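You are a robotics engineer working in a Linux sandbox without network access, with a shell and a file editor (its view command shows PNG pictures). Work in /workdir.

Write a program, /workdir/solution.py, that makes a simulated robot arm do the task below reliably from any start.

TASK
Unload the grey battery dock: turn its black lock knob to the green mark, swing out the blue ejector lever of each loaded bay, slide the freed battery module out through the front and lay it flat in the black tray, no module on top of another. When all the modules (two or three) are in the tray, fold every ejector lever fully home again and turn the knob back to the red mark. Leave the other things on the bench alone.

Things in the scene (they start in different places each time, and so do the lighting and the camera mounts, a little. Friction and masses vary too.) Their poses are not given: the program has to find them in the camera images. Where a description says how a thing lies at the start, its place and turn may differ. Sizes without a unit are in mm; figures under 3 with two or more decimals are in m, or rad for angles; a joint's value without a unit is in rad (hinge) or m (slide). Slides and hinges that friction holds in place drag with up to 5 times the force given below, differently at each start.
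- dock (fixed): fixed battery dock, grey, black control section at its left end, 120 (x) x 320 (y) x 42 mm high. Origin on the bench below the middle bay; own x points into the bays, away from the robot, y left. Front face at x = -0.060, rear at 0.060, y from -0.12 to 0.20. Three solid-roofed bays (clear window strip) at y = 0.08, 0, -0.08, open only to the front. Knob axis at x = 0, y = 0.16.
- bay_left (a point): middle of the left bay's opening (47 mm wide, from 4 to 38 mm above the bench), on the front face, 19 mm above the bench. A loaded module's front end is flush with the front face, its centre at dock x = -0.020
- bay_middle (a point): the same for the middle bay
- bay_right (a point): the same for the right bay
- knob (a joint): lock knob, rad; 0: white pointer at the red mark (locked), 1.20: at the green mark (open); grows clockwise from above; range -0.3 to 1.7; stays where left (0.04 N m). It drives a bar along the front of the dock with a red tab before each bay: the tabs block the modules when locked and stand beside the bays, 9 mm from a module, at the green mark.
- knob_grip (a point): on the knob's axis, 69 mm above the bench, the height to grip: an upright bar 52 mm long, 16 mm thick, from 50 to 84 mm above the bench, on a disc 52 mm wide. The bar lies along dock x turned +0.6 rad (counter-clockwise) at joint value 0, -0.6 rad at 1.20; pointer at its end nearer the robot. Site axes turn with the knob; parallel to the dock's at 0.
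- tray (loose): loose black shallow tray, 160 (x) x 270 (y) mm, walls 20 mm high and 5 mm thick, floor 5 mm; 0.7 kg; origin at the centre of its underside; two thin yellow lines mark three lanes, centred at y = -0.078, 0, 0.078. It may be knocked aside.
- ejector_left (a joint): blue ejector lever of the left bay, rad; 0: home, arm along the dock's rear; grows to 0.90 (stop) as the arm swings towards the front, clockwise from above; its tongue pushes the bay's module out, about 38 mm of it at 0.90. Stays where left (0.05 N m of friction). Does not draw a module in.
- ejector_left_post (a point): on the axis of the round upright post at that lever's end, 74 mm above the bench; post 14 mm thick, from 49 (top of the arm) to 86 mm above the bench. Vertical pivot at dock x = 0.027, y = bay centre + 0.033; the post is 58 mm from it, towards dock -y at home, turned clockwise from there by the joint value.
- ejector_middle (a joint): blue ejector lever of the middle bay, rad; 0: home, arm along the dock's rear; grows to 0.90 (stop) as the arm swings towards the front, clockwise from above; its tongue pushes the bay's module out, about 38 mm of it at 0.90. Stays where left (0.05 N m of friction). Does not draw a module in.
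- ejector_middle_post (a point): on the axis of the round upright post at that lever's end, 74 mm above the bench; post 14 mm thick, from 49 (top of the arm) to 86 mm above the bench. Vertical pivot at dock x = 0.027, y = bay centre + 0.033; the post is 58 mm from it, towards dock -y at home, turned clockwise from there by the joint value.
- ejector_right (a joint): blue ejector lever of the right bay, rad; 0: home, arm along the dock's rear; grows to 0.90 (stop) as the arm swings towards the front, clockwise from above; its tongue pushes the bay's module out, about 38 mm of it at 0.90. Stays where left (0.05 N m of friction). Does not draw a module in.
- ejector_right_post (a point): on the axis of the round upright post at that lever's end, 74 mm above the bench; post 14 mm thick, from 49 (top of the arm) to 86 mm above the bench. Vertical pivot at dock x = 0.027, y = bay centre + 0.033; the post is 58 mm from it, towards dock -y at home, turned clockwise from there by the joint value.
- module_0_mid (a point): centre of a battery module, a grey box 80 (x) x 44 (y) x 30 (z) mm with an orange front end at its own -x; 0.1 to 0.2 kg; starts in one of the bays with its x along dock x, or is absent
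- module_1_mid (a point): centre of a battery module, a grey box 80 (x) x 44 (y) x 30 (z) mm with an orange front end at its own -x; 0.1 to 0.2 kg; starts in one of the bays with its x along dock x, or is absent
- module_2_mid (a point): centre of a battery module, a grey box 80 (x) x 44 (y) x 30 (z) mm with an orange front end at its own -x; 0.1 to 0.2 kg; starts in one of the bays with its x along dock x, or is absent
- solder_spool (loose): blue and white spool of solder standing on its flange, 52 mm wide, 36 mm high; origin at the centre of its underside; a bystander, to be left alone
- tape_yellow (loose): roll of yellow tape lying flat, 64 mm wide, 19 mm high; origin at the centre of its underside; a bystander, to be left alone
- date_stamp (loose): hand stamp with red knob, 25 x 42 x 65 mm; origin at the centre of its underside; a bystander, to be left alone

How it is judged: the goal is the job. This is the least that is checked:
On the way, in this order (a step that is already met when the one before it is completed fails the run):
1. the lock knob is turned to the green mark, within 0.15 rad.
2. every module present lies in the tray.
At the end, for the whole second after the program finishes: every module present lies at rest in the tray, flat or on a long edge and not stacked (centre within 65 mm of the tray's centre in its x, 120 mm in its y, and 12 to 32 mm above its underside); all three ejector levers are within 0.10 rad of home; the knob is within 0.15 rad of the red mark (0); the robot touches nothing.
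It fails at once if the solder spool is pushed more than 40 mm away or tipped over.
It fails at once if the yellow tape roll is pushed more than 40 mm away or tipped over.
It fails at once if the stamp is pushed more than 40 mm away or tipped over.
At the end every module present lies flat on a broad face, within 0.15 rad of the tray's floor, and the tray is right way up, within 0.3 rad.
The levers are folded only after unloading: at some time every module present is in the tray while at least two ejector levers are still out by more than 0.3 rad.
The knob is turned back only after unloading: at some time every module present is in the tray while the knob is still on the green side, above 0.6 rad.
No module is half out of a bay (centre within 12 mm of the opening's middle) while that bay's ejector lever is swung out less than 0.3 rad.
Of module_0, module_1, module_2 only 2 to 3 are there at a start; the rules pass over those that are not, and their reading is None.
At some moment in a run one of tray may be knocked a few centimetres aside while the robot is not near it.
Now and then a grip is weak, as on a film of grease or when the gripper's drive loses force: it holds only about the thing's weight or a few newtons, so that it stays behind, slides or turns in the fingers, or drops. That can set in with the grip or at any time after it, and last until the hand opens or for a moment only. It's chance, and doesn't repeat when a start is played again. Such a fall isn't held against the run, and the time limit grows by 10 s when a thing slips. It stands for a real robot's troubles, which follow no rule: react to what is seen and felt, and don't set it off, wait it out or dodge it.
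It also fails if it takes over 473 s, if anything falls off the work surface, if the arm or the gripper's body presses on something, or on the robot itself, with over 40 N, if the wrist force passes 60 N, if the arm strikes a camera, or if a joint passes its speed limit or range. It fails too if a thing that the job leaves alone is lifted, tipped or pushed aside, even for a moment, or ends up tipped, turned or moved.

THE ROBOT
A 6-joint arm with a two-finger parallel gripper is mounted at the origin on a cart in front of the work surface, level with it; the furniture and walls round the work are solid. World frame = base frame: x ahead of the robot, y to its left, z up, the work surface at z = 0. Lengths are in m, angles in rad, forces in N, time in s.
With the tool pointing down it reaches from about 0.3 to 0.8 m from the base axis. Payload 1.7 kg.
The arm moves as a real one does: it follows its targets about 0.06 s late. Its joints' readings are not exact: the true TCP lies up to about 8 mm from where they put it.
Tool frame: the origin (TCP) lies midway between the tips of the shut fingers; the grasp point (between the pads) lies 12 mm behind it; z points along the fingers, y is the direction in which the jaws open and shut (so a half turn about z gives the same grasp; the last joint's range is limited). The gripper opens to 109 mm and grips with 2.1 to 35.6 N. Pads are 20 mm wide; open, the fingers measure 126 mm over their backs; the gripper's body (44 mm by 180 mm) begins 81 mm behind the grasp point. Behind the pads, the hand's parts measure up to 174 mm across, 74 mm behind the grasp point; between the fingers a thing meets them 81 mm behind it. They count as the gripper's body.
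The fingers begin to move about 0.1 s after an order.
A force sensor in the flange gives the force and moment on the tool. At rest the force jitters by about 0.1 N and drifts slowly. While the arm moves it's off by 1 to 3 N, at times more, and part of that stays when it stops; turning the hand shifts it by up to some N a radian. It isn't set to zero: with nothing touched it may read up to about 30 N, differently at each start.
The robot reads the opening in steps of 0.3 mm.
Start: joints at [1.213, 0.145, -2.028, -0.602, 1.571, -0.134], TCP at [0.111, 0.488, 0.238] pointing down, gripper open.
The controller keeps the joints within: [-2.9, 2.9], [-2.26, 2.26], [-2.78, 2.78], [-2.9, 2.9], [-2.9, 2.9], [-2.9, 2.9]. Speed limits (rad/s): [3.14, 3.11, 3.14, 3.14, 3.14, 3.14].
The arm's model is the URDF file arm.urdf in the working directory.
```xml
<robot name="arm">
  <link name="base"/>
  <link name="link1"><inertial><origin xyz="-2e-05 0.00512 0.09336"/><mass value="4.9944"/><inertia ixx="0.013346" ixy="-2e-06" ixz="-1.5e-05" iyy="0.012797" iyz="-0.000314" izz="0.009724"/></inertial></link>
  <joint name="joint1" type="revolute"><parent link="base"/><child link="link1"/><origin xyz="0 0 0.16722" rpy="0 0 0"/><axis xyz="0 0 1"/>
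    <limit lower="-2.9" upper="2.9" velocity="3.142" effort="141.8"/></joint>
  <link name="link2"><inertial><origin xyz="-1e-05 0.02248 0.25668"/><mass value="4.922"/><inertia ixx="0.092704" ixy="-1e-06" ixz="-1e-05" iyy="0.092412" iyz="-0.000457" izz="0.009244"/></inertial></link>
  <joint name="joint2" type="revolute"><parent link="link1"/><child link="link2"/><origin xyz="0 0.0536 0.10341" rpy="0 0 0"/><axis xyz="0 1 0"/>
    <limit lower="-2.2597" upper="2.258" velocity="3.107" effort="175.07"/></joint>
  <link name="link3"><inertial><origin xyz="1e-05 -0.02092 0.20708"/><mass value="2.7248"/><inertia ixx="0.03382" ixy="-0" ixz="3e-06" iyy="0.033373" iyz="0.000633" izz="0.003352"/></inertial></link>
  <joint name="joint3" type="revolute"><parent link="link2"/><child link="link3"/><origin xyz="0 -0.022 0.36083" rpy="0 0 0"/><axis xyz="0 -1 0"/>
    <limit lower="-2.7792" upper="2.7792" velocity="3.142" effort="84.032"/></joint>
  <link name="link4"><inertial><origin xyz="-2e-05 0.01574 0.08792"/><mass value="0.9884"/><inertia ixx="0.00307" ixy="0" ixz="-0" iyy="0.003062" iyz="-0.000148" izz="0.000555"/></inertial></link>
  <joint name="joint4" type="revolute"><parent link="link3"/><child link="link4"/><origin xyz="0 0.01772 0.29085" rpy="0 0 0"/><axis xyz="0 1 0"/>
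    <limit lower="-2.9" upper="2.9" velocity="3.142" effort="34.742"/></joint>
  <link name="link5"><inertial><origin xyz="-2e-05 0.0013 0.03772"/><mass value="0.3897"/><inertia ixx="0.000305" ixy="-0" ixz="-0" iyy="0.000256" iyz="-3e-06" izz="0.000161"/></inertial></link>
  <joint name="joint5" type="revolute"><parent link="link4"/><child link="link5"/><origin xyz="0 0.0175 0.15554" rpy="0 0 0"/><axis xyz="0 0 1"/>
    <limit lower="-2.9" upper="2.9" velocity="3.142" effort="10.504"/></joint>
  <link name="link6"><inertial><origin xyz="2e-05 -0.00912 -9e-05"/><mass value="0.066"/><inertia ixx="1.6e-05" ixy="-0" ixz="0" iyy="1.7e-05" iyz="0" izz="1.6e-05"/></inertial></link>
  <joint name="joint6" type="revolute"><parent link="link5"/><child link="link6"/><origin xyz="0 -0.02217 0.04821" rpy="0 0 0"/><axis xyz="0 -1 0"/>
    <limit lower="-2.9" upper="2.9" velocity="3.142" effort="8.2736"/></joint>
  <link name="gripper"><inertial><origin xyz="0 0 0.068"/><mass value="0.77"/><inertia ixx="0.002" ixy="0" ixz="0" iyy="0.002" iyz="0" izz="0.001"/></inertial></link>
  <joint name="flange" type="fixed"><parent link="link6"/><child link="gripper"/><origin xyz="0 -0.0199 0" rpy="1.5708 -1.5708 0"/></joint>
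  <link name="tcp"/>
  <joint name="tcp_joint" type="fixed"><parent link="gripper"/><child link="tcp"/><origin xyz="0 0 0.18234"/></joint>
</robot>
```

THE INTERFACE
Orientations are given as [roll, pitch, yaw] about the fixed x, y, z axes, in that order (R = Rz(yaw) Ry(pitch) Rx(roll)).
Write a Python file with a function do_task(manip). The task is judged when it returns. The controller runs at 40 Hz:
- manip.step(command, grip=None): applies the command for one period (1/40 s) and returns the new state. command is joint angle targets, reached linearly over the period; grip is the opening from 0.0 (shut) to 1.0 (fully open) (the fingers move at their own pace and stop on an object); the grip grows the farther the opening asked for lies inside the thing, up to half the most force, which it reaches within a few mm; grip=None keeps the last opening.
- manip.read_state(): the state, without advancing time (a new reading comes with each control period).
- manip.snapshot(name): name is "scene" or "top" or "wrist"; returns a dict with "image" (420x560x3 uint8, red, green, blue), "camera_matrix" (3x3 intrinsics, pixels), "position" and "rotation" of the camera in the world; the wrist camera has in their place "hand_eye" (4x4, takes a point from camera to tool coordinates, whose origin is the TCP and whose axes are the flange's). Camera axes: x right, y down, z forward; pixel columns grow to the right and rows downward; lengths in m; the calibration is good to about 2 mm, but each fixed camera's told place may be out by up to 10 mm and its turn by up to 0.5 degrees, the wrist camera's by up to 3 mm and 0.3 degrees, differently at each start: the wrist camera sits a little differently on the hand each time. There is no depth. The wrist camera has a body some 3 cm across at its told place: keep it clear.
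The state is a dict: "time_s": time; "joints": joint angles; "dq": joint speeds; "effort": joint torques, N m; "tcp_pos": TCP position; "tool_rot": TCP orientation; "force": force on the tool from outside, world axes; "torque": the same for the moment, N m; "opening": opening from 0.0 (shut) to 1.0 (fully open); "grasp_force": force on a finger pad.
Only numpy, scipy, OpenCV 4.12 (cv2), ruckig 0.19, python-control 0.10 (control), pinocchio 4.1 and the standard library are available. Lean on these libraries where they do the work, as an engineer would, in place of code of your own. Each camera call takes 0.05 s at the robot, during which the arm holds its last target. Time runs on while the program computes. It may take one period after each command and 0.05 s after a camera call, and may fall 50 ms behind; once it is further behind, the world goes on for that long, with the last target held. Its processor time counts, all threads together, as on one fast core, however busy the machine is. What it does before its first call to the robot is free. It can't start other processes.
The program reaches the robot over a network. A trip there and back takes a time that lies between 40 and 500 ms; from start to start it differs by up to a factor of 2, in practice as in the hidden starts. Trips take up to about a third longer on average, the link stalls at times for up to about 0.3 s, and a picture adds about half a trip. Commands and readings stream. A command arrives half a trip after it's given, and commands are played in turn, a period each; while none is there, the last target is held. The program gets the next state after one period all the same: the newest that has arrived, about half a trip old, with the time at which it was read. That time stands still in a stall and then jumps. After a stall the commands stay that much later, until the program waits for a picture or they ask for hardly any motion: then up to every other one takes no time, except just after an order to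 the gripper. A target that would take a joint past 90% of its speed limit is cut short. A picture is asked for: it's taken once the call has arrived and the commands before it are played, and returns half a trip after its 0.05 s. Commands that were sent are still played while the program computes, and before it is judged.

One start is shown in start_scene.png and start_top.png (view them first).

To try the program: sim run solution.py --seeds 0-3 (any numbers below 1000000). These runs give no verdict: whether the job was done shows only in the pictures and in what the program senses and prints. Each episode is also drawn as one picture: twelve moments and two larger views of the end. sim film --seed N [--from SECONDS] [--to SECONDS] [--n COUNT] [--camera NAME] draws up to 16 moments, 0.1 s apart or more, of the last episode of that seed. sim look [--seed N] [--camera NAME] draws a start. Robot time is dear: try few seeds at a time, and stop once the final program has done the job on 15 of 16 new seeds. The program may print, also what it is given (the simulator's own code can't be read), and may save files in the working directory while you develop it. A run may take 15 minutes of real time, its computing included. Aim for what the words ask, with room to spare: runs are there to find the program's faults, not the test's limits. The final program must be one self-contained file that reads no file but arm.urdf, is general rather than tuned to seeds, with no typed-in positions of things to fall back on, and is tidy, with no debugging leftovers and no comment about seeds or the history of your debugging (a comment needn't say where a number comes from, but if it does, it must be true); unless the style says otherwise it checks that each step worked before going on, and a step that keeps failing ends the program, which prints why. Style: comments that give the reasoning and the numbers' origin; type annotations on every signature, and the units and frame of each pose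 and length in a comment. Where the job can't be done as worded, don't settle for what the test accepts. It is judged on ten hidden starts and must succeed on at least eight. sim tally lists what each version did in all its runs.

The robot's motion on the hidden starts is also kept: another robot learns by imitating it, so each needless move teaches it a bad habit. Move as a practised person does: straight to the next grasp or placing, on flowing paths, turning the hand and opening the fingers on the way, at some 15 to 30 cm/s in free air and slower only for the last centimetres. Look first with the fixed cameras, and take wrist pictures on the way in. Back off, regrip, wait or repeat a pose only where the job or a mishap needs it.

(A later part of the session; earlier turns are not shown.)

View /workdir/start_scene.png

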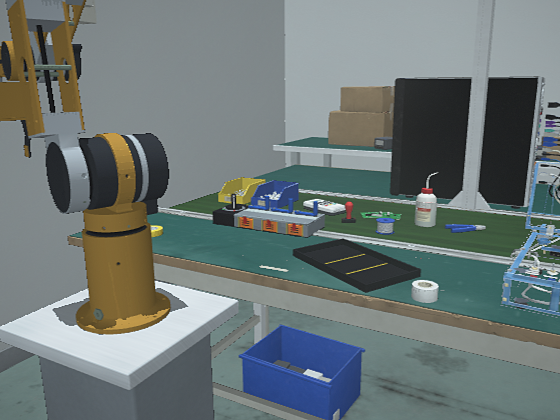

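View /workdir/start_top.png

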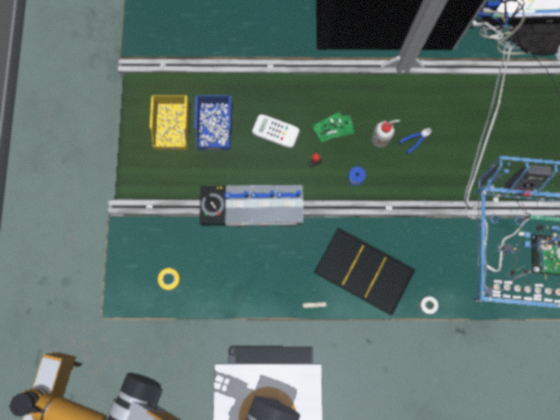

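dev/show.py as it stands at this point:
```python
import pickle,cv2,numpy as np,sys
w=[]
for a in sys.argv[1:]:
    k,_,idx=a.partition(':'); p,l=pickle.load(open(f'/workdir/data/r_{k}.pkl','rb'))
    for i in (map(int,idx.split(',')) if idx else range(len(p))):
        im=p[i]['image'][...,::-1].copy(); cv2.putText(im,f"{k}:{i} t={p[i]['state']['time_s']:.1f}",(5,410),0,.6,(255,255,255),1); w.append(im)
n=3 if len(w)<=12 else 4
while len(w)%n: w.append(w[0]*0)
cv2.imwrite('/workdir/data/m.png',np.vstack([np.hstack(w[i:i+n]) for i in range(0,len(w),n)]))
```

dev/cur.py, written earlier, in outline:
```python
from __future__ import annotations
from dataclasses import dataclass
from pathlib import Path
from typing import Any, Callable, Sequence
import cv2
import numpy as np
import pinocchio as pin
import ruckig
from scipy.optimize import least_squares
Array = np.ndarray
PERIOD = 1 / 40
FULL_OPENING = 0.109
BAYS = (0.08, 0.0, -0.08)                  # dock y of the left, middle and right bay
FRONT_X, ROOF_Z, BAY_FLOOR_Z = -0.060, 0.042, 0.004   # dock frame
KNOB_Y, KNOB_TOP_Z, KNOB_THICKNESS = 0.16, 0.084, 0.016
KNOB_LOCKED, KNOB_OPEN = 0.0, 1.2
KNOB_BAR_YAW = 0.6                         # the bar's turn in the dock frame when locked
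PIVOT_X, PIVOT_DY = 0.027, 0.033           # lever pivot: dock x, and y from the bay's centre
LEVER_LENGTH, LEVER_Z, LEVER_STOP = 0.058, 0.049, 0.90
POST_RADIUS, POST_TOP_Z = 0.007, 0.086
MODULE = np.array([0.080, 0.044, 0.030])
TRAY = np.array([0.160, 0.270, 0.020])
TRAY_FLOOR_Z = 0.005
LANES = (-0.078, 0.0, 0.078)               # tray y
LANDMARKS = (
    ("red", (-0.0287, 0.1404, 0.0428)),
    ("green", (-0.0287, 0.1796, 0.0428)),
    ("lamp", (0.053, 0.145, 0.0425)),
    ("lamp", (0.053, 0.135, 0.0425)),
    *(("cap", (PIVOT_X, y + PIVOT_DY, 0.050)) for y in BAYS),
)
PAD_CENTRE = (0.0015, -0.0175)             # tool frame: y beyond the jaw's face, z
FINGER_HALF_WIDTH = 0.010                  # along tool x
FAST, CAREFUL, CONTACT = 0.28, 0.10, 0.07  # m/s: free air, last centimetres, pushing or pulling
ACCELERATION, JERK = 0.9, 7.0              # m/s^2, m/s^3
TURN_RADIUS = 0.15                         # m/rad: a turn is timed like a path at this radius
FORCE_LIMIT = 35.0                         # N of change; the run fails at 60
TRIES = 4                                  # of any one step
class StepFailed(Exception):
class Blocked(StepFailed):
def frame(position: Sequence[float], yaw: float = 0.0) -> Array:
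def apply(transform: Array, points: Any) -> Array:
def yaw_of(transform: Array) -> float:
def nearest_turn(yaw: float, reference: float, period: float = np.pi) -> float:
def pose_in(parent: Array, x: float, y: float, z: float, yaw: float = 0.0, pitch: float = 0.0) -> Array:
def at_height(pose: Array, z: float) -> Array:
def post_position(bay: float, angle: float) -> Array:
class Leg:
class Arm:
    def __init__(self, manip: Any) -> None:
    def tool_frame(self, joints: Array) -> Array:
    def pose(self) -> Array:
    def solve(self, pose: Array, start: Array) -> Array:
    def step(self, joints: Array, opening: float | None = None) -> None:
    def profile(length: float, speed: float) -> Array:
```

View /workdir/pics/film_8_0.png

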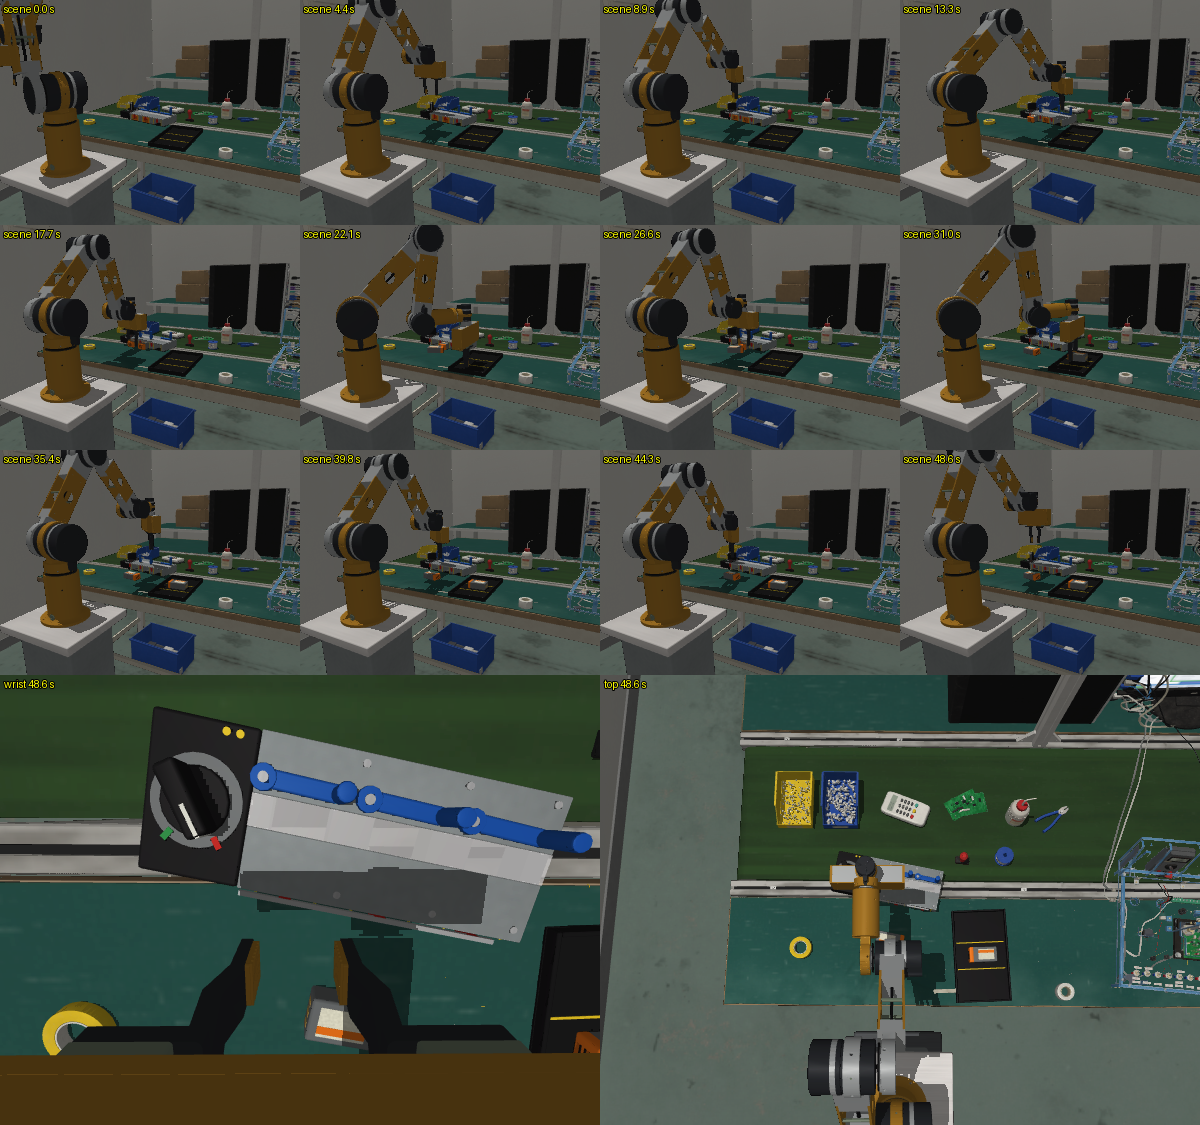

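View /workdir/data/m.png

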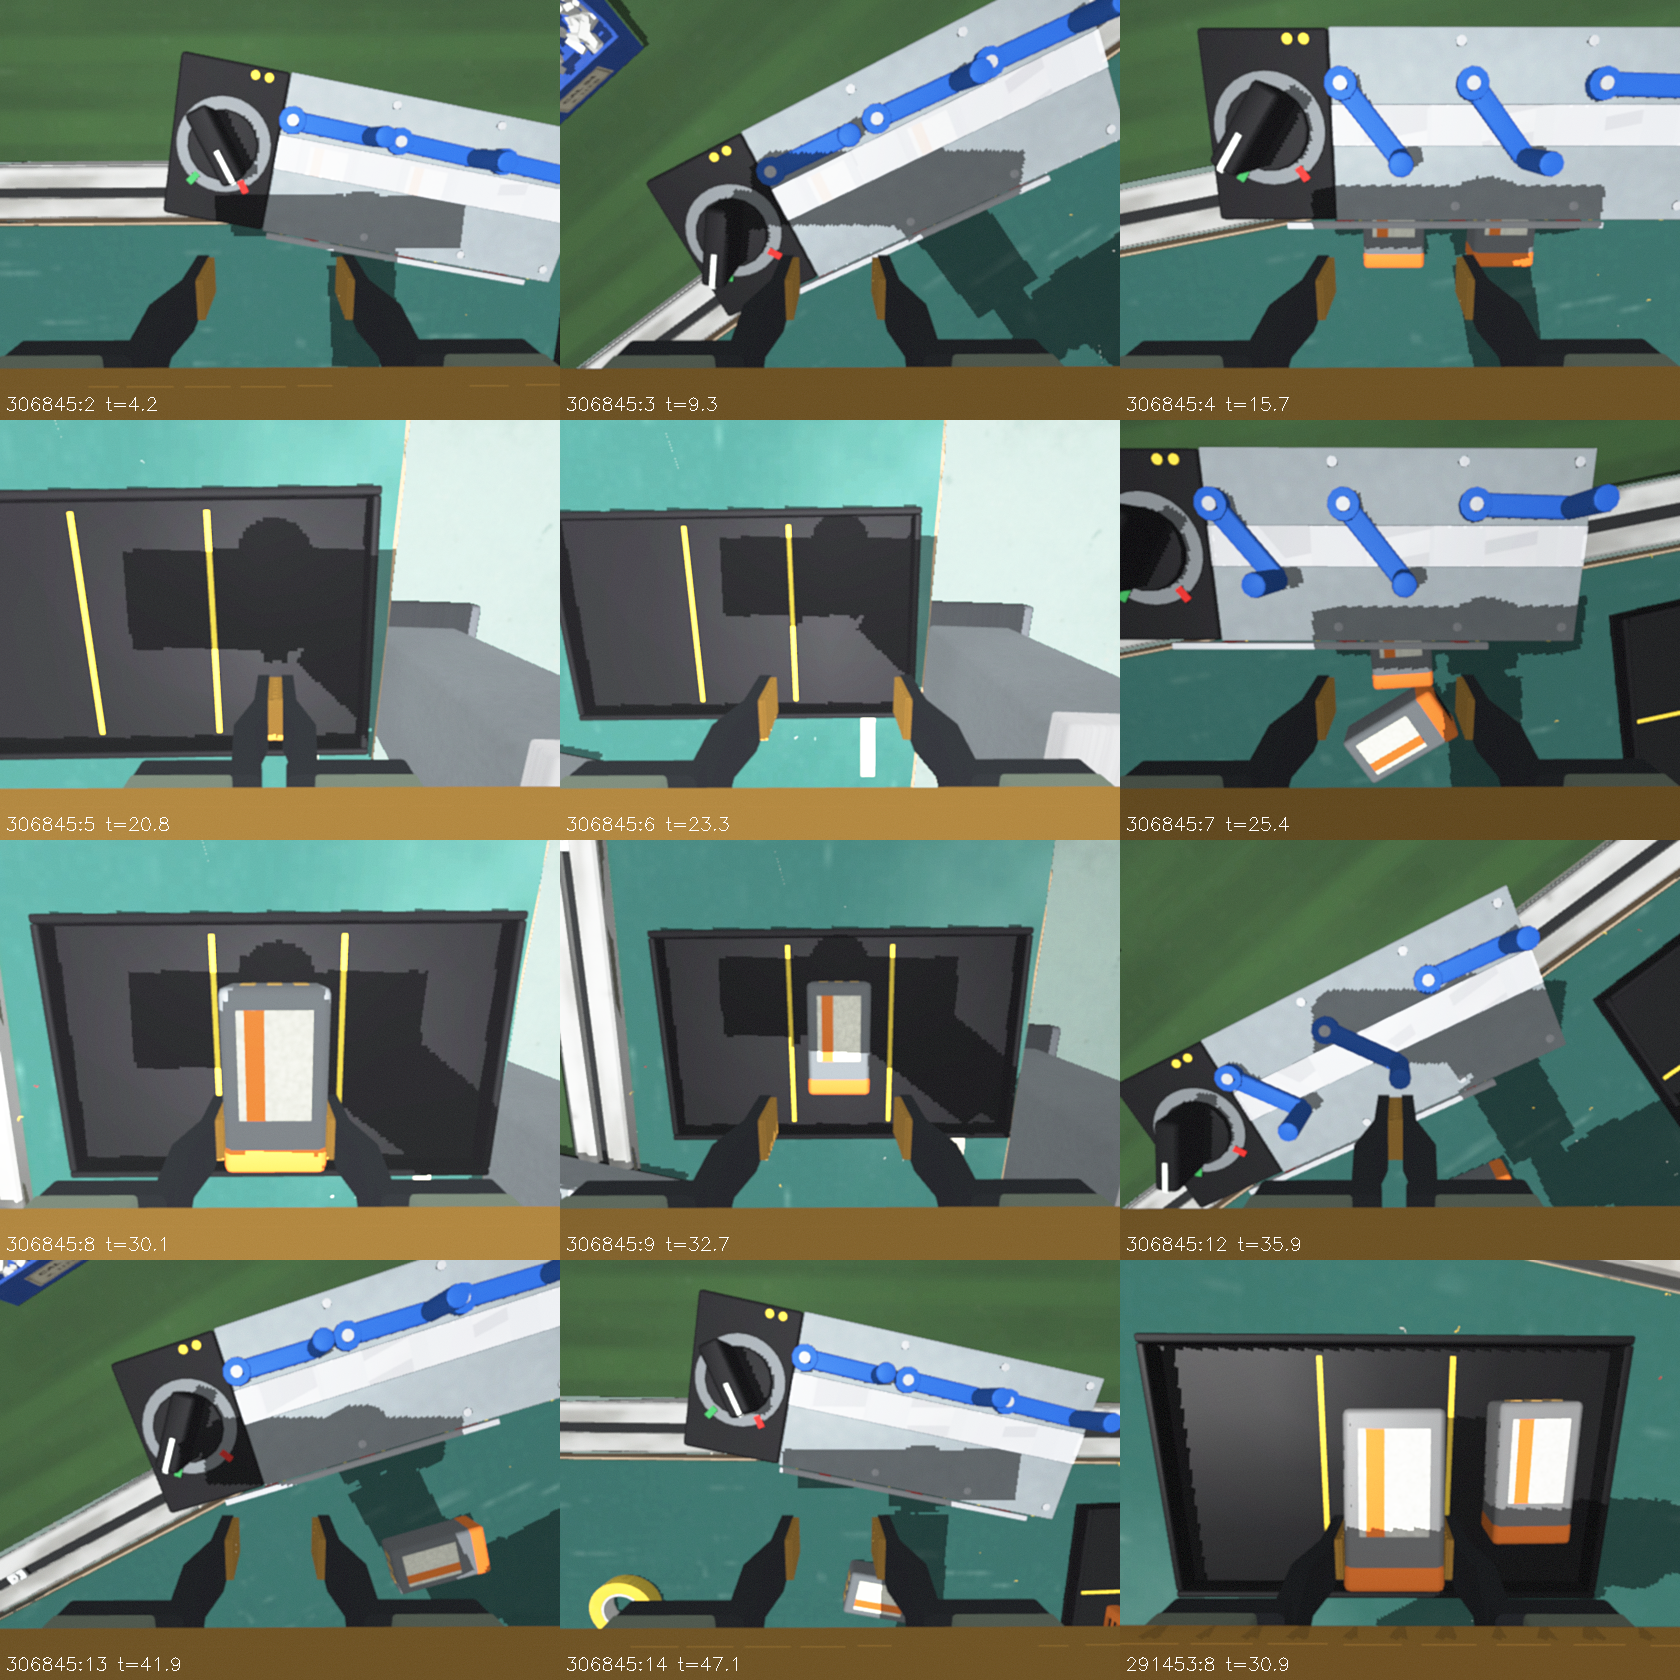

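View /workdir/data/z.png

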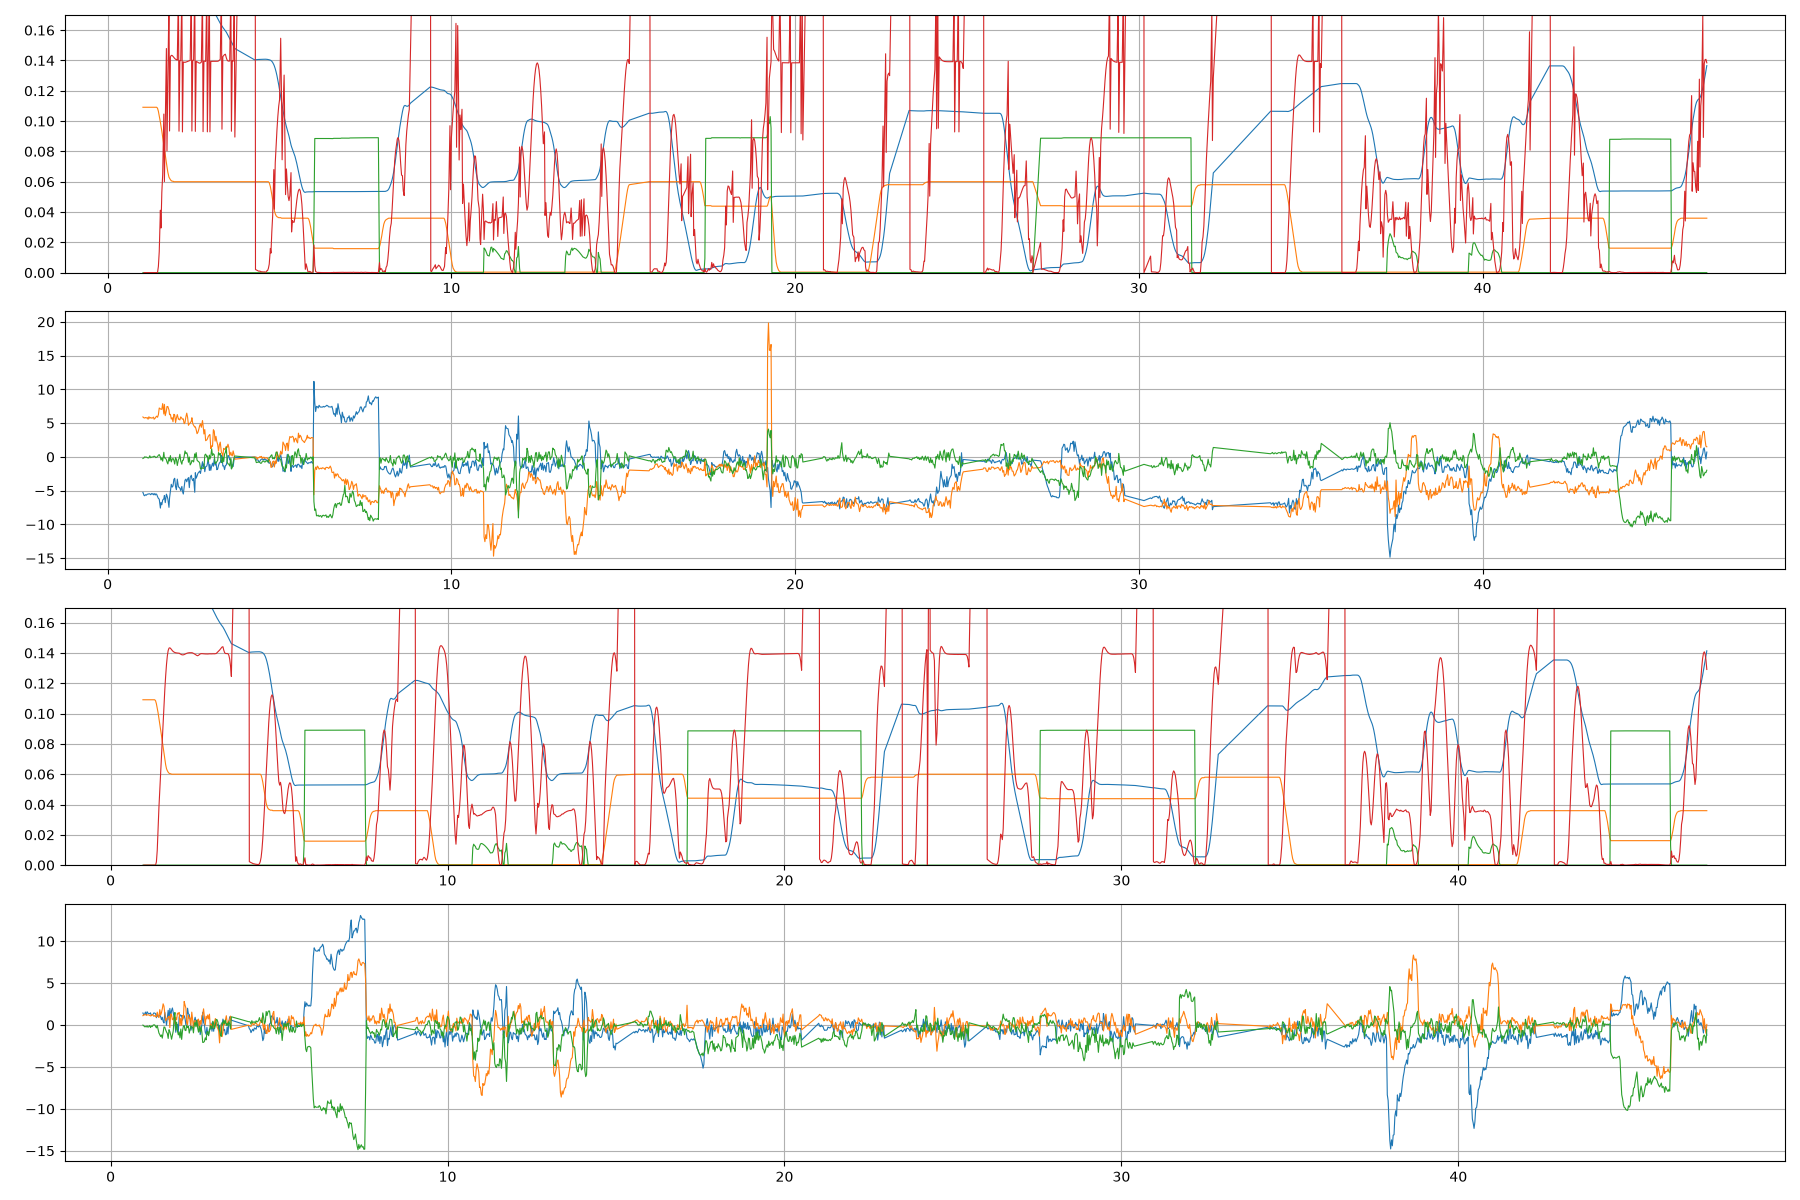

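```bash
cd /workdir; sim film --seed 0 --from 18.4 --to 19.6 --n 12 --camera wrist; python3 dev/show.py 301674:2,3,4,5,6,8,9,10,11,12,13,14
```

```text
picture: /workdir/pics/part_0_0.png
```

View /workdir/pics/part_0_0.png

View /workdir/data/m.png

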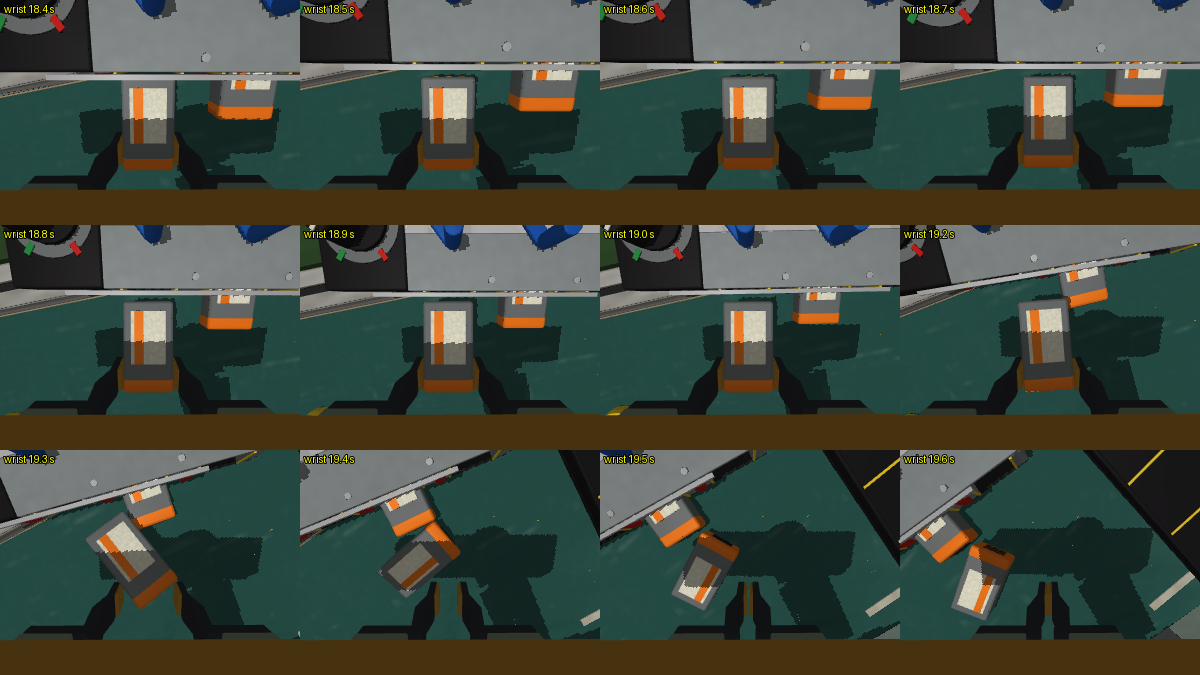

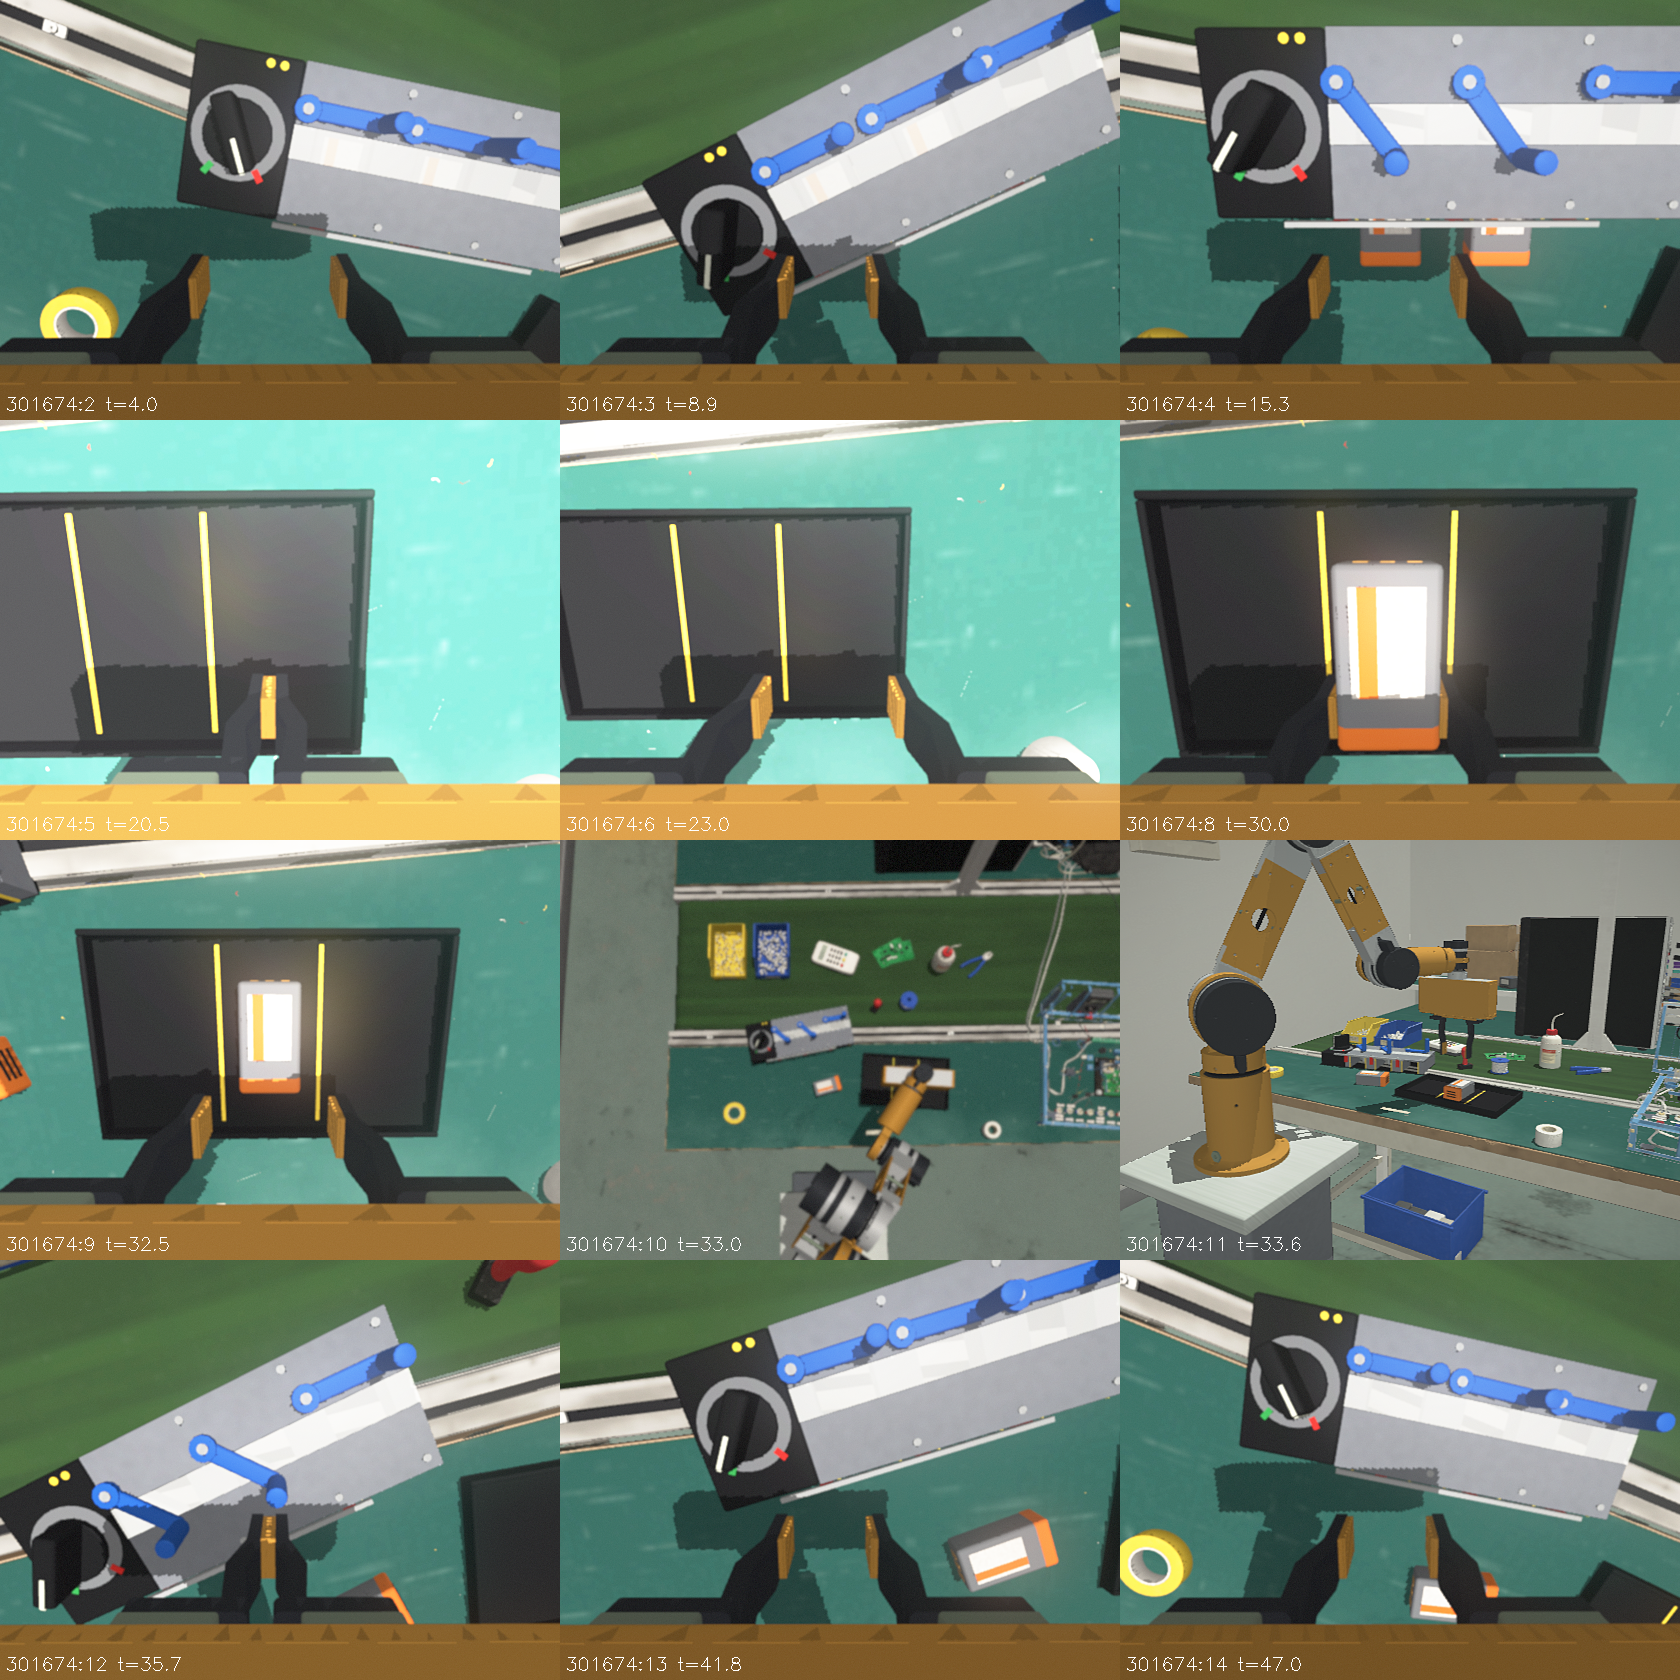

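```bash
cd /workdir; sim film --seed 1 --from 16.8 --to 19.2 --n 16 --camera wrist; sim film --seed 2 --from 17.2 --to 20 --n 16 --camera wrist; python3 - <<'E'
import pickle,numpy as np
np.set_printoptions(suppress=True,linewidth=160)
p,l=pickle.load(open('/workdir/data/r_301674.pkl','rb'))
for q,g,s in l[::2]:
    if 16.5<s['time_s']<19.3: print(round(s['time_s'],2),s['tcp_pos'].round(4),(s['force']-p[4]['state']['force']).round(1),(s['torque']-p[4]['state']['torque']).round(2),round(s['grasp_force'],1),round(s['opening']*109,1))
E
```

```text
picture: /workdir/pics/part_1_1.png
picture: /workdir/pics/part_2_2.png
16.54 [0.5361 0.1211 0.008 ] [-0.7  0.5  0.6] [ 0.   -0.01  0.02] 0.0 60.0
16.59 [0.5359 0.1209 0.0041] [-0.4  0.9  0.4] [ 0.01 -0.01  0.01] 0.0 60.0
16.64 [0.5359 0.1208 0.0021] [-0.1  0.8  0.4] [ 0.   -0.01  0.02] 0.0 60.0
16.68 [0.5363 0.1207 0.0021] [-0.6  0.4  1.2] [-0.   -0.01  0.01] 0.0 60.0
16.74 [0.537  0.1207 0.0025] [-0.3  0.7  1.3] [ 0.02 -0.02  0.02] 0.0 60.0
16.79 [0.5372 0.1207 0.0026] [-0.5  0.3  0.9] [ 0.01 -0.01  0.01] 0.0 59.0
16.84 [0.5374 0.1207 0.0027] [-0.5  0.3  0.7] [ 0.   -0.01  0.02] 0.0 53.7
16.88 [0.5374 0.1207 0.0027] [-0.4  0.2  0.7] [ 0.01 -0.01  0.02] 0.0 47.8
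16.94 [0.5374 0.1208 0.0028] [-1.4  0.5 -0.2] [ 0.01  0.16 -0.  ] 17.7 44.2
16.98 [0.5375 0.1208 0.0029] [-2.9 -0.2 -0.6] [-0.05  0.45  0.01] 17.7 44.2
17.04 [0.5376 0.1208 0.0032] [-3.5 -0.8 -0.8] [-0.16  0.58 -0.01] 17.7 44.2
17.08 [0.5377 0.1208 0.0034] [-3.3 -0.7 -1. ] [-0.15  0.58 -0.01] 17.7 44.2
17.13 [0.538  0.1208 0.0038] [-1.6  0.2  0.3] [-0.09  0.14  0.02] 14.0 44.2
17.18 [0.5382 0.1209 0.0042] [-1.2  1.2  0. ] [-0.02  0.1   0.02] 12.5 44.2
17.24 [0.5384 0.1209 0.0045] [-1.1  1.  -0.4] [-0.    0.15  0.02] 12.4 44.2
17.29 [0.5385 0.1209 0.0046] [-1.2  0.5 -0.1] [-0.    0.13  0.02] 12.4 44.2
17.34 [0.5385 0.1209 0.0047] [-1.1  0.6 -0.6] [0.01 0.12 0.01] 12.4 44.2
17.39 [0.5386 0.1209 0.0048] [-0.9  0.4 -0.5] [0.01 0.12 0.01] 12.4 44.2
17.44 [0.5389 0.1209 0.0054] [-0.3  0.8 -0.4] [0.02 0.05 0.03] 12.4 44.2
17.49 [0.5379 0.1205 0.0063] [ 1.3  0.4 -0.1] [ 0.04 -0.1   0.01] 12.4 44.2
17.53 [0.5347 0.1198 0.0065] [ 1.3  1.4 -0.1] [ 0.03 -0.07  0.02] 12.4 44.2
17.58 [0.5293 0.1188 0.0064] [ 0.7  0.8 -0.2] [ 0.02 -0.03  0.02] 12.4 44.2
17.64 [0.5229 0.1176 0.0063] [-0.5  0.6 -0.5] [ 0.02 -0.01  0.02] 12.4 44.2
17.69 [0.5178 0.1166 0.0065] [ 0.3  1.3 -0.7] [0.   0.01 0.02] 12.4 44.2
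17.74 [0.513  0.1157 0.0067] [-0.1  2.1 -0.3] [ 0.02 -0.01  0.02] 12.4 44.2
17.78 [0.5089 0.1149 0.0068] [0.7 1.3 0. ] [ 0.01 -0.02  0.02] 12.4 44.2
17.83 [0.504  0.1139 0.0069] [0.4 1.3 0.1] [ 0.01 -0.02  0.04] 12.4 44.2
17.89 [0.4983 0.1128 0.007 ] [0.6 1.3 0.2] [ 0.03 -0.    0.02] 12.4 44.2
17.94 [0.4935 0.1119 0.0071] [ 0.5  0.7 -0.8] [ 0.02 -0.04  0.02] 12.4 44.2
17.99 [0.4894 0.1112 0.0071] [-0.4  0.4  0.2] [0.01 0.   0.01] 12.4 44.2
18.04 [0.4864 0.1106 0.007 ] [-0.2  0.9 -0.4] [0.01 0.02 0.01] 12.4 44.2
18.09 [0.4852 0.1105 0.0075] [ 0.1  0.1 -1.2] [0.   0.06 0.01] 12.4 44.2
18.13 [0.4859 0.1105 0.0099] [ 0.4  0.9 -0.6] [ 0.02 -0.02  0.02] 12.4 44.2
18.19 [0.4859 0.1105 0.0147] [ 0.6  0.4 -0.2] [ 0.02 -0.01  0.02] 12.4 44.2
18.24 [0.4859 0.1105 0.0211] [ 0.8  1.1 -0.5] [ 0.02 -0.    0.01] 12.4 44.2
18.29 [0.4862 0.1105 0.0292] [ 0.2  0.2 -1.9] [0.   0.05 0.01] 17.8 43.8
18.34 [0.487  0.1106 0.038 ] [0.6 1.2 0.1] [-0.01  0.03  0.02] 17.8 43.8
18.39 [0.4879 0.1107 0.0462] [ 0.9  0.5 -0. ] [0.   0.01 0.02] 17.8 43.8
18.44 [0.4888 0.1105 0.0527] [-0.7  1.1  1.1] [0.05 0.01 0.  ] 17.8 43.8
18.49 [0.489  0.109  0.0563] [-0.6  1.8  0.8] [0.09 0.01 0.01] 17.8 43.8
18.54 [0.488  0.1054 0.0568] [-0.4  1.5  1. ] [ 0.09 -0.    0.02] 17.8 43.8
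18.59 [0.4857 0.0993 0.0549] [-0.5  2.4 -0.6] [0.09 0.03 0.04] 17.8 43.8
18.63 [0.4833 0.0923 0.0528] [ 0.3  1.5 -0.5] [ 0.07 -0.    0.01] 17.8 43.8
18.69 [0.4806 0.0801 0.0506] [-0.   0.9  0.2] [0.08 0.01 0.02] 17.8 43.8
18.73 [0.4793 0.0703 0.0498] [-5.9 -1.9  4. ] [1.15 1.14 0.67] 17.9 43.8
18.79 [0.4765 0.0577 0.0486] [-9.4 15.6  4.4] [3.33 1.82 0.85] 19.0 47.5
18.84 [0.474  0.0444 0.0477] [-14.4  15.8   5.7] [3.22 2.73 0.95] 21.0 50.4
18.89 [0.4726 0.0288 0.0476] [-1.4  1.3  1.2] [ 0.13 -0.01  0.01] 0.0 44.5
18.93 [0.4735 0.0153 0.0489] [ 0.4 -0.4  1.3] [-0.02 -0.03 -0.  ] 0.0 31.3
18.98 [0.4737 0.0006 0.0498] [-0.9  1.5  1.1] [-0.01 -0.04  0.02] 0.0 15.8
19.03 [ 0.4728 -0.0137  0.05  ] [-1.   0.9  1.1] [ 0.01 -0.01  0.01] 0.0 5.6
19.08 [ 0.4715 -0.0276  0.0499] [0.1 0.2 0.3] [ 0.01 -0.01  0.01] 0.0 2.0
19.13 [ 0.4703 -0.0415  0.0499] [-1.3 -0.4  0.1] [ 0.03 -0.    0.01] 0.0 0.7
19.19 [ 0.4686 -0.0575  0.0499] [-1.   0.3  0.2] [ 0.02 -0.02  0.01] 0.0 0.3
19.24 [ 0.4667 -0.0711  0.0499] [0.2 0.9 0.9] [ 0.02 -0.02  0.01] 0.0 0.3
19.29 [ 0.4653 -0.0848  0.0503] [-0.4  1.4 -0.9] [0.03 0.02 0.01] 0.0 0.3
```

View /workdir/pics/part_1_1.png

View /workdir/pics/part_2_2.png

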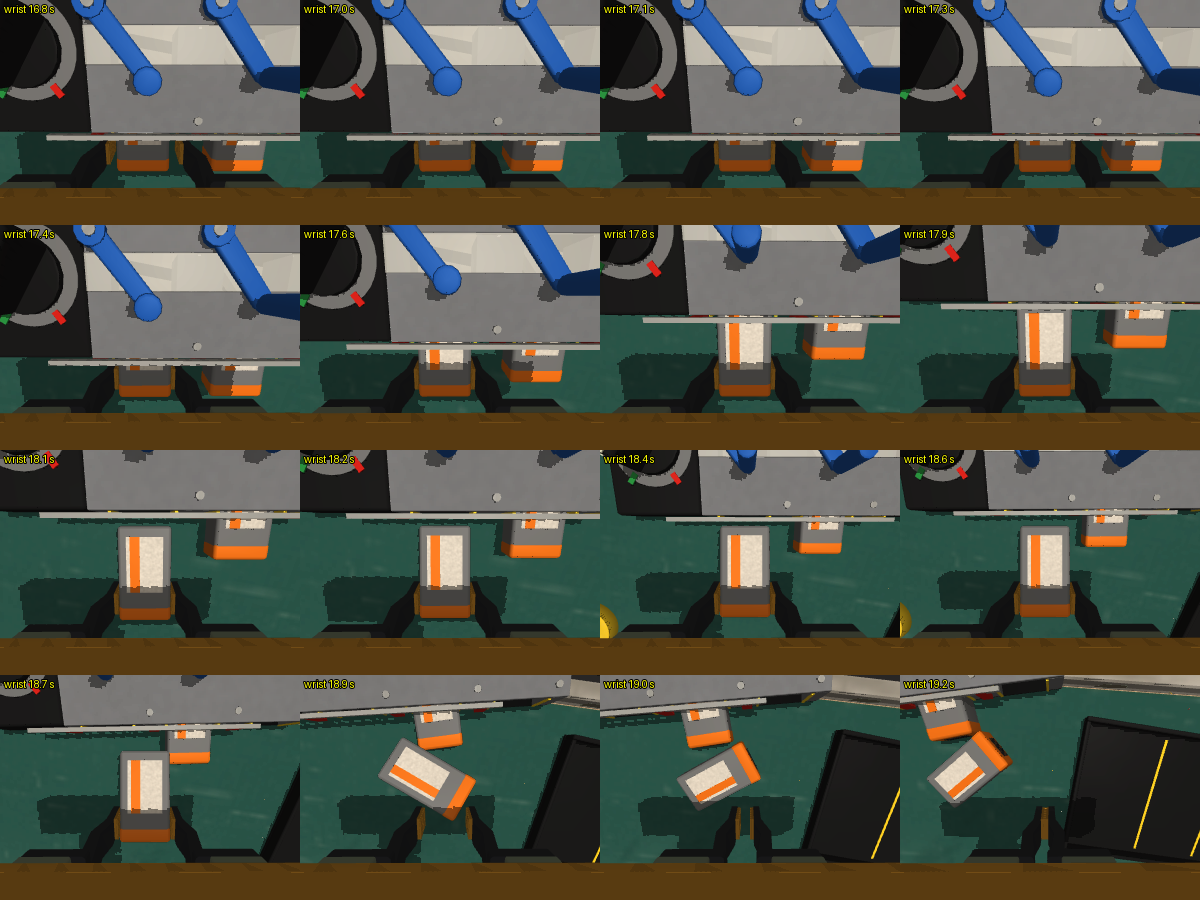

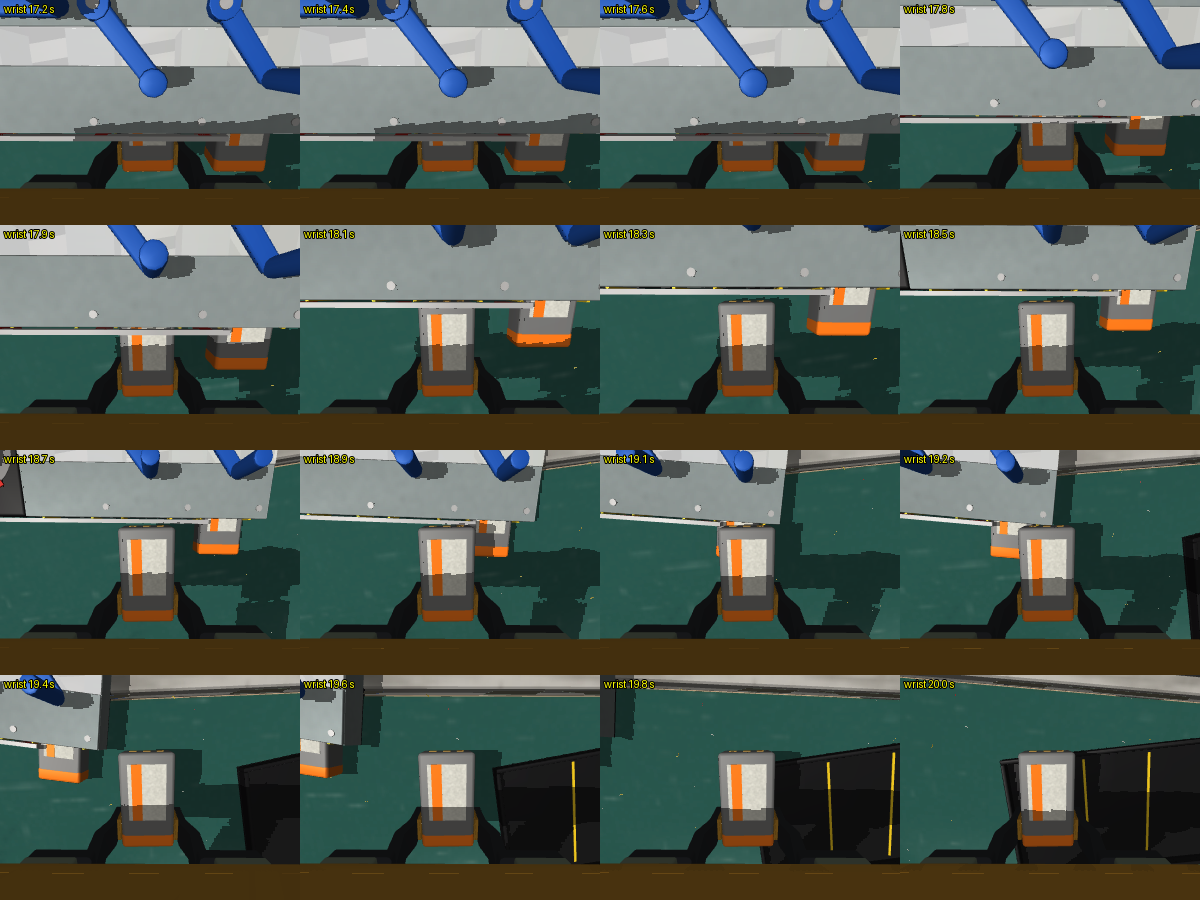

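```bash
cd /workdir; cat > dev/replay.py <<'E'
import sys,time,pickle,io,contextlib; sys.path.insert(0,'/workdir/dev')
from cur import *
np.set_printoptions(suppress=True,linewidth=170)
def V(d): return View(d['image'],d['camera_matrix'],pin.SE3(pin.rpy.rpyToMatrix(*d['rotation']),d['position']).homogeneous)
class M:
    def read_state(s): return s.d['state']
    def snapshot(s,n): return s.d
def load(k,dockviews=(2,3,4)):
    p,l=pickle.load(open(f'/workdir/data/r_{k}.pkl','rb'))
    D,_=locate(V(p[0]), DOCK_LOOK, (0.55, 0), 0.3, np.arange(-0.8, 0.81, 0.1), 0.006)
    m=M(); m.d=p[0]; arm=Arm(m); e=Eyes(arm); e.rough_dock=e.dock=D
    with contextlib.redirect_stdout(io.StringIO()):
        for i in dockviews: m.d=p[i]; e.wrist(True,i==2)
    def view(i): m.d=p[i]; return e.wrist()
    return p,l,e,view
E
cat > dev/t2.py <<'E'
from replay import *
out=[]
for k,i in (('306845',9),('291453',6),('301674',9)):
    p,l,e,view=load(k); v=view(i); T=e.arm.tool_frame(e.arm.state['joints']+e.arm.offsets); F=frame((T[0,3],T[1,3],0),yaw_of(T))
    c=.00025
    im=v.plan_view(v.image,F@np.array([[0,-c,.08],[-c,0,.05],[0,0,.035],[0,0,1]]),(400,480))[...,::-1].copy()
    im[::40,:,1]=255; im[:,::40,1]=255; out.append(im)
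    print(v.image[130:260:12,278].tolist())
cv2.imwrite('data/m.png',cv2.resize(np.hstack(out),None,fx=1.4,fy=1.4))
E
python3 dev/t2.py
```

View /workdir/data/m.png

```text
[[40, 44, 44], [116, 107, 91], [106, 112, 114], [196, 197, 186], [192, 194, 183], [195, 197, 185], [194, 195, 184], [255, 255, 255], [201, 210, 216], [206, 209, 217], [255, 220, 98]]
[[71, 69, 74], [132, 131, 134], [222, 222, 220], [254, 254, 254], [255, 255, 254], [254, 254, 254], [254, 254, 254], [254, 254, 253], [191, 190, 191], [224, 187, 182], [200, 101, 43]]
[[109, 99, 92], [188, 182, 179], [248, 244, 239], [255, 255, 255], [255, 255, 255], [255, 255, 255], [255, 255, 255], [255, 255, 255], [219, 215, 215], [255, 213, 176], [224, 123, 60]]
```

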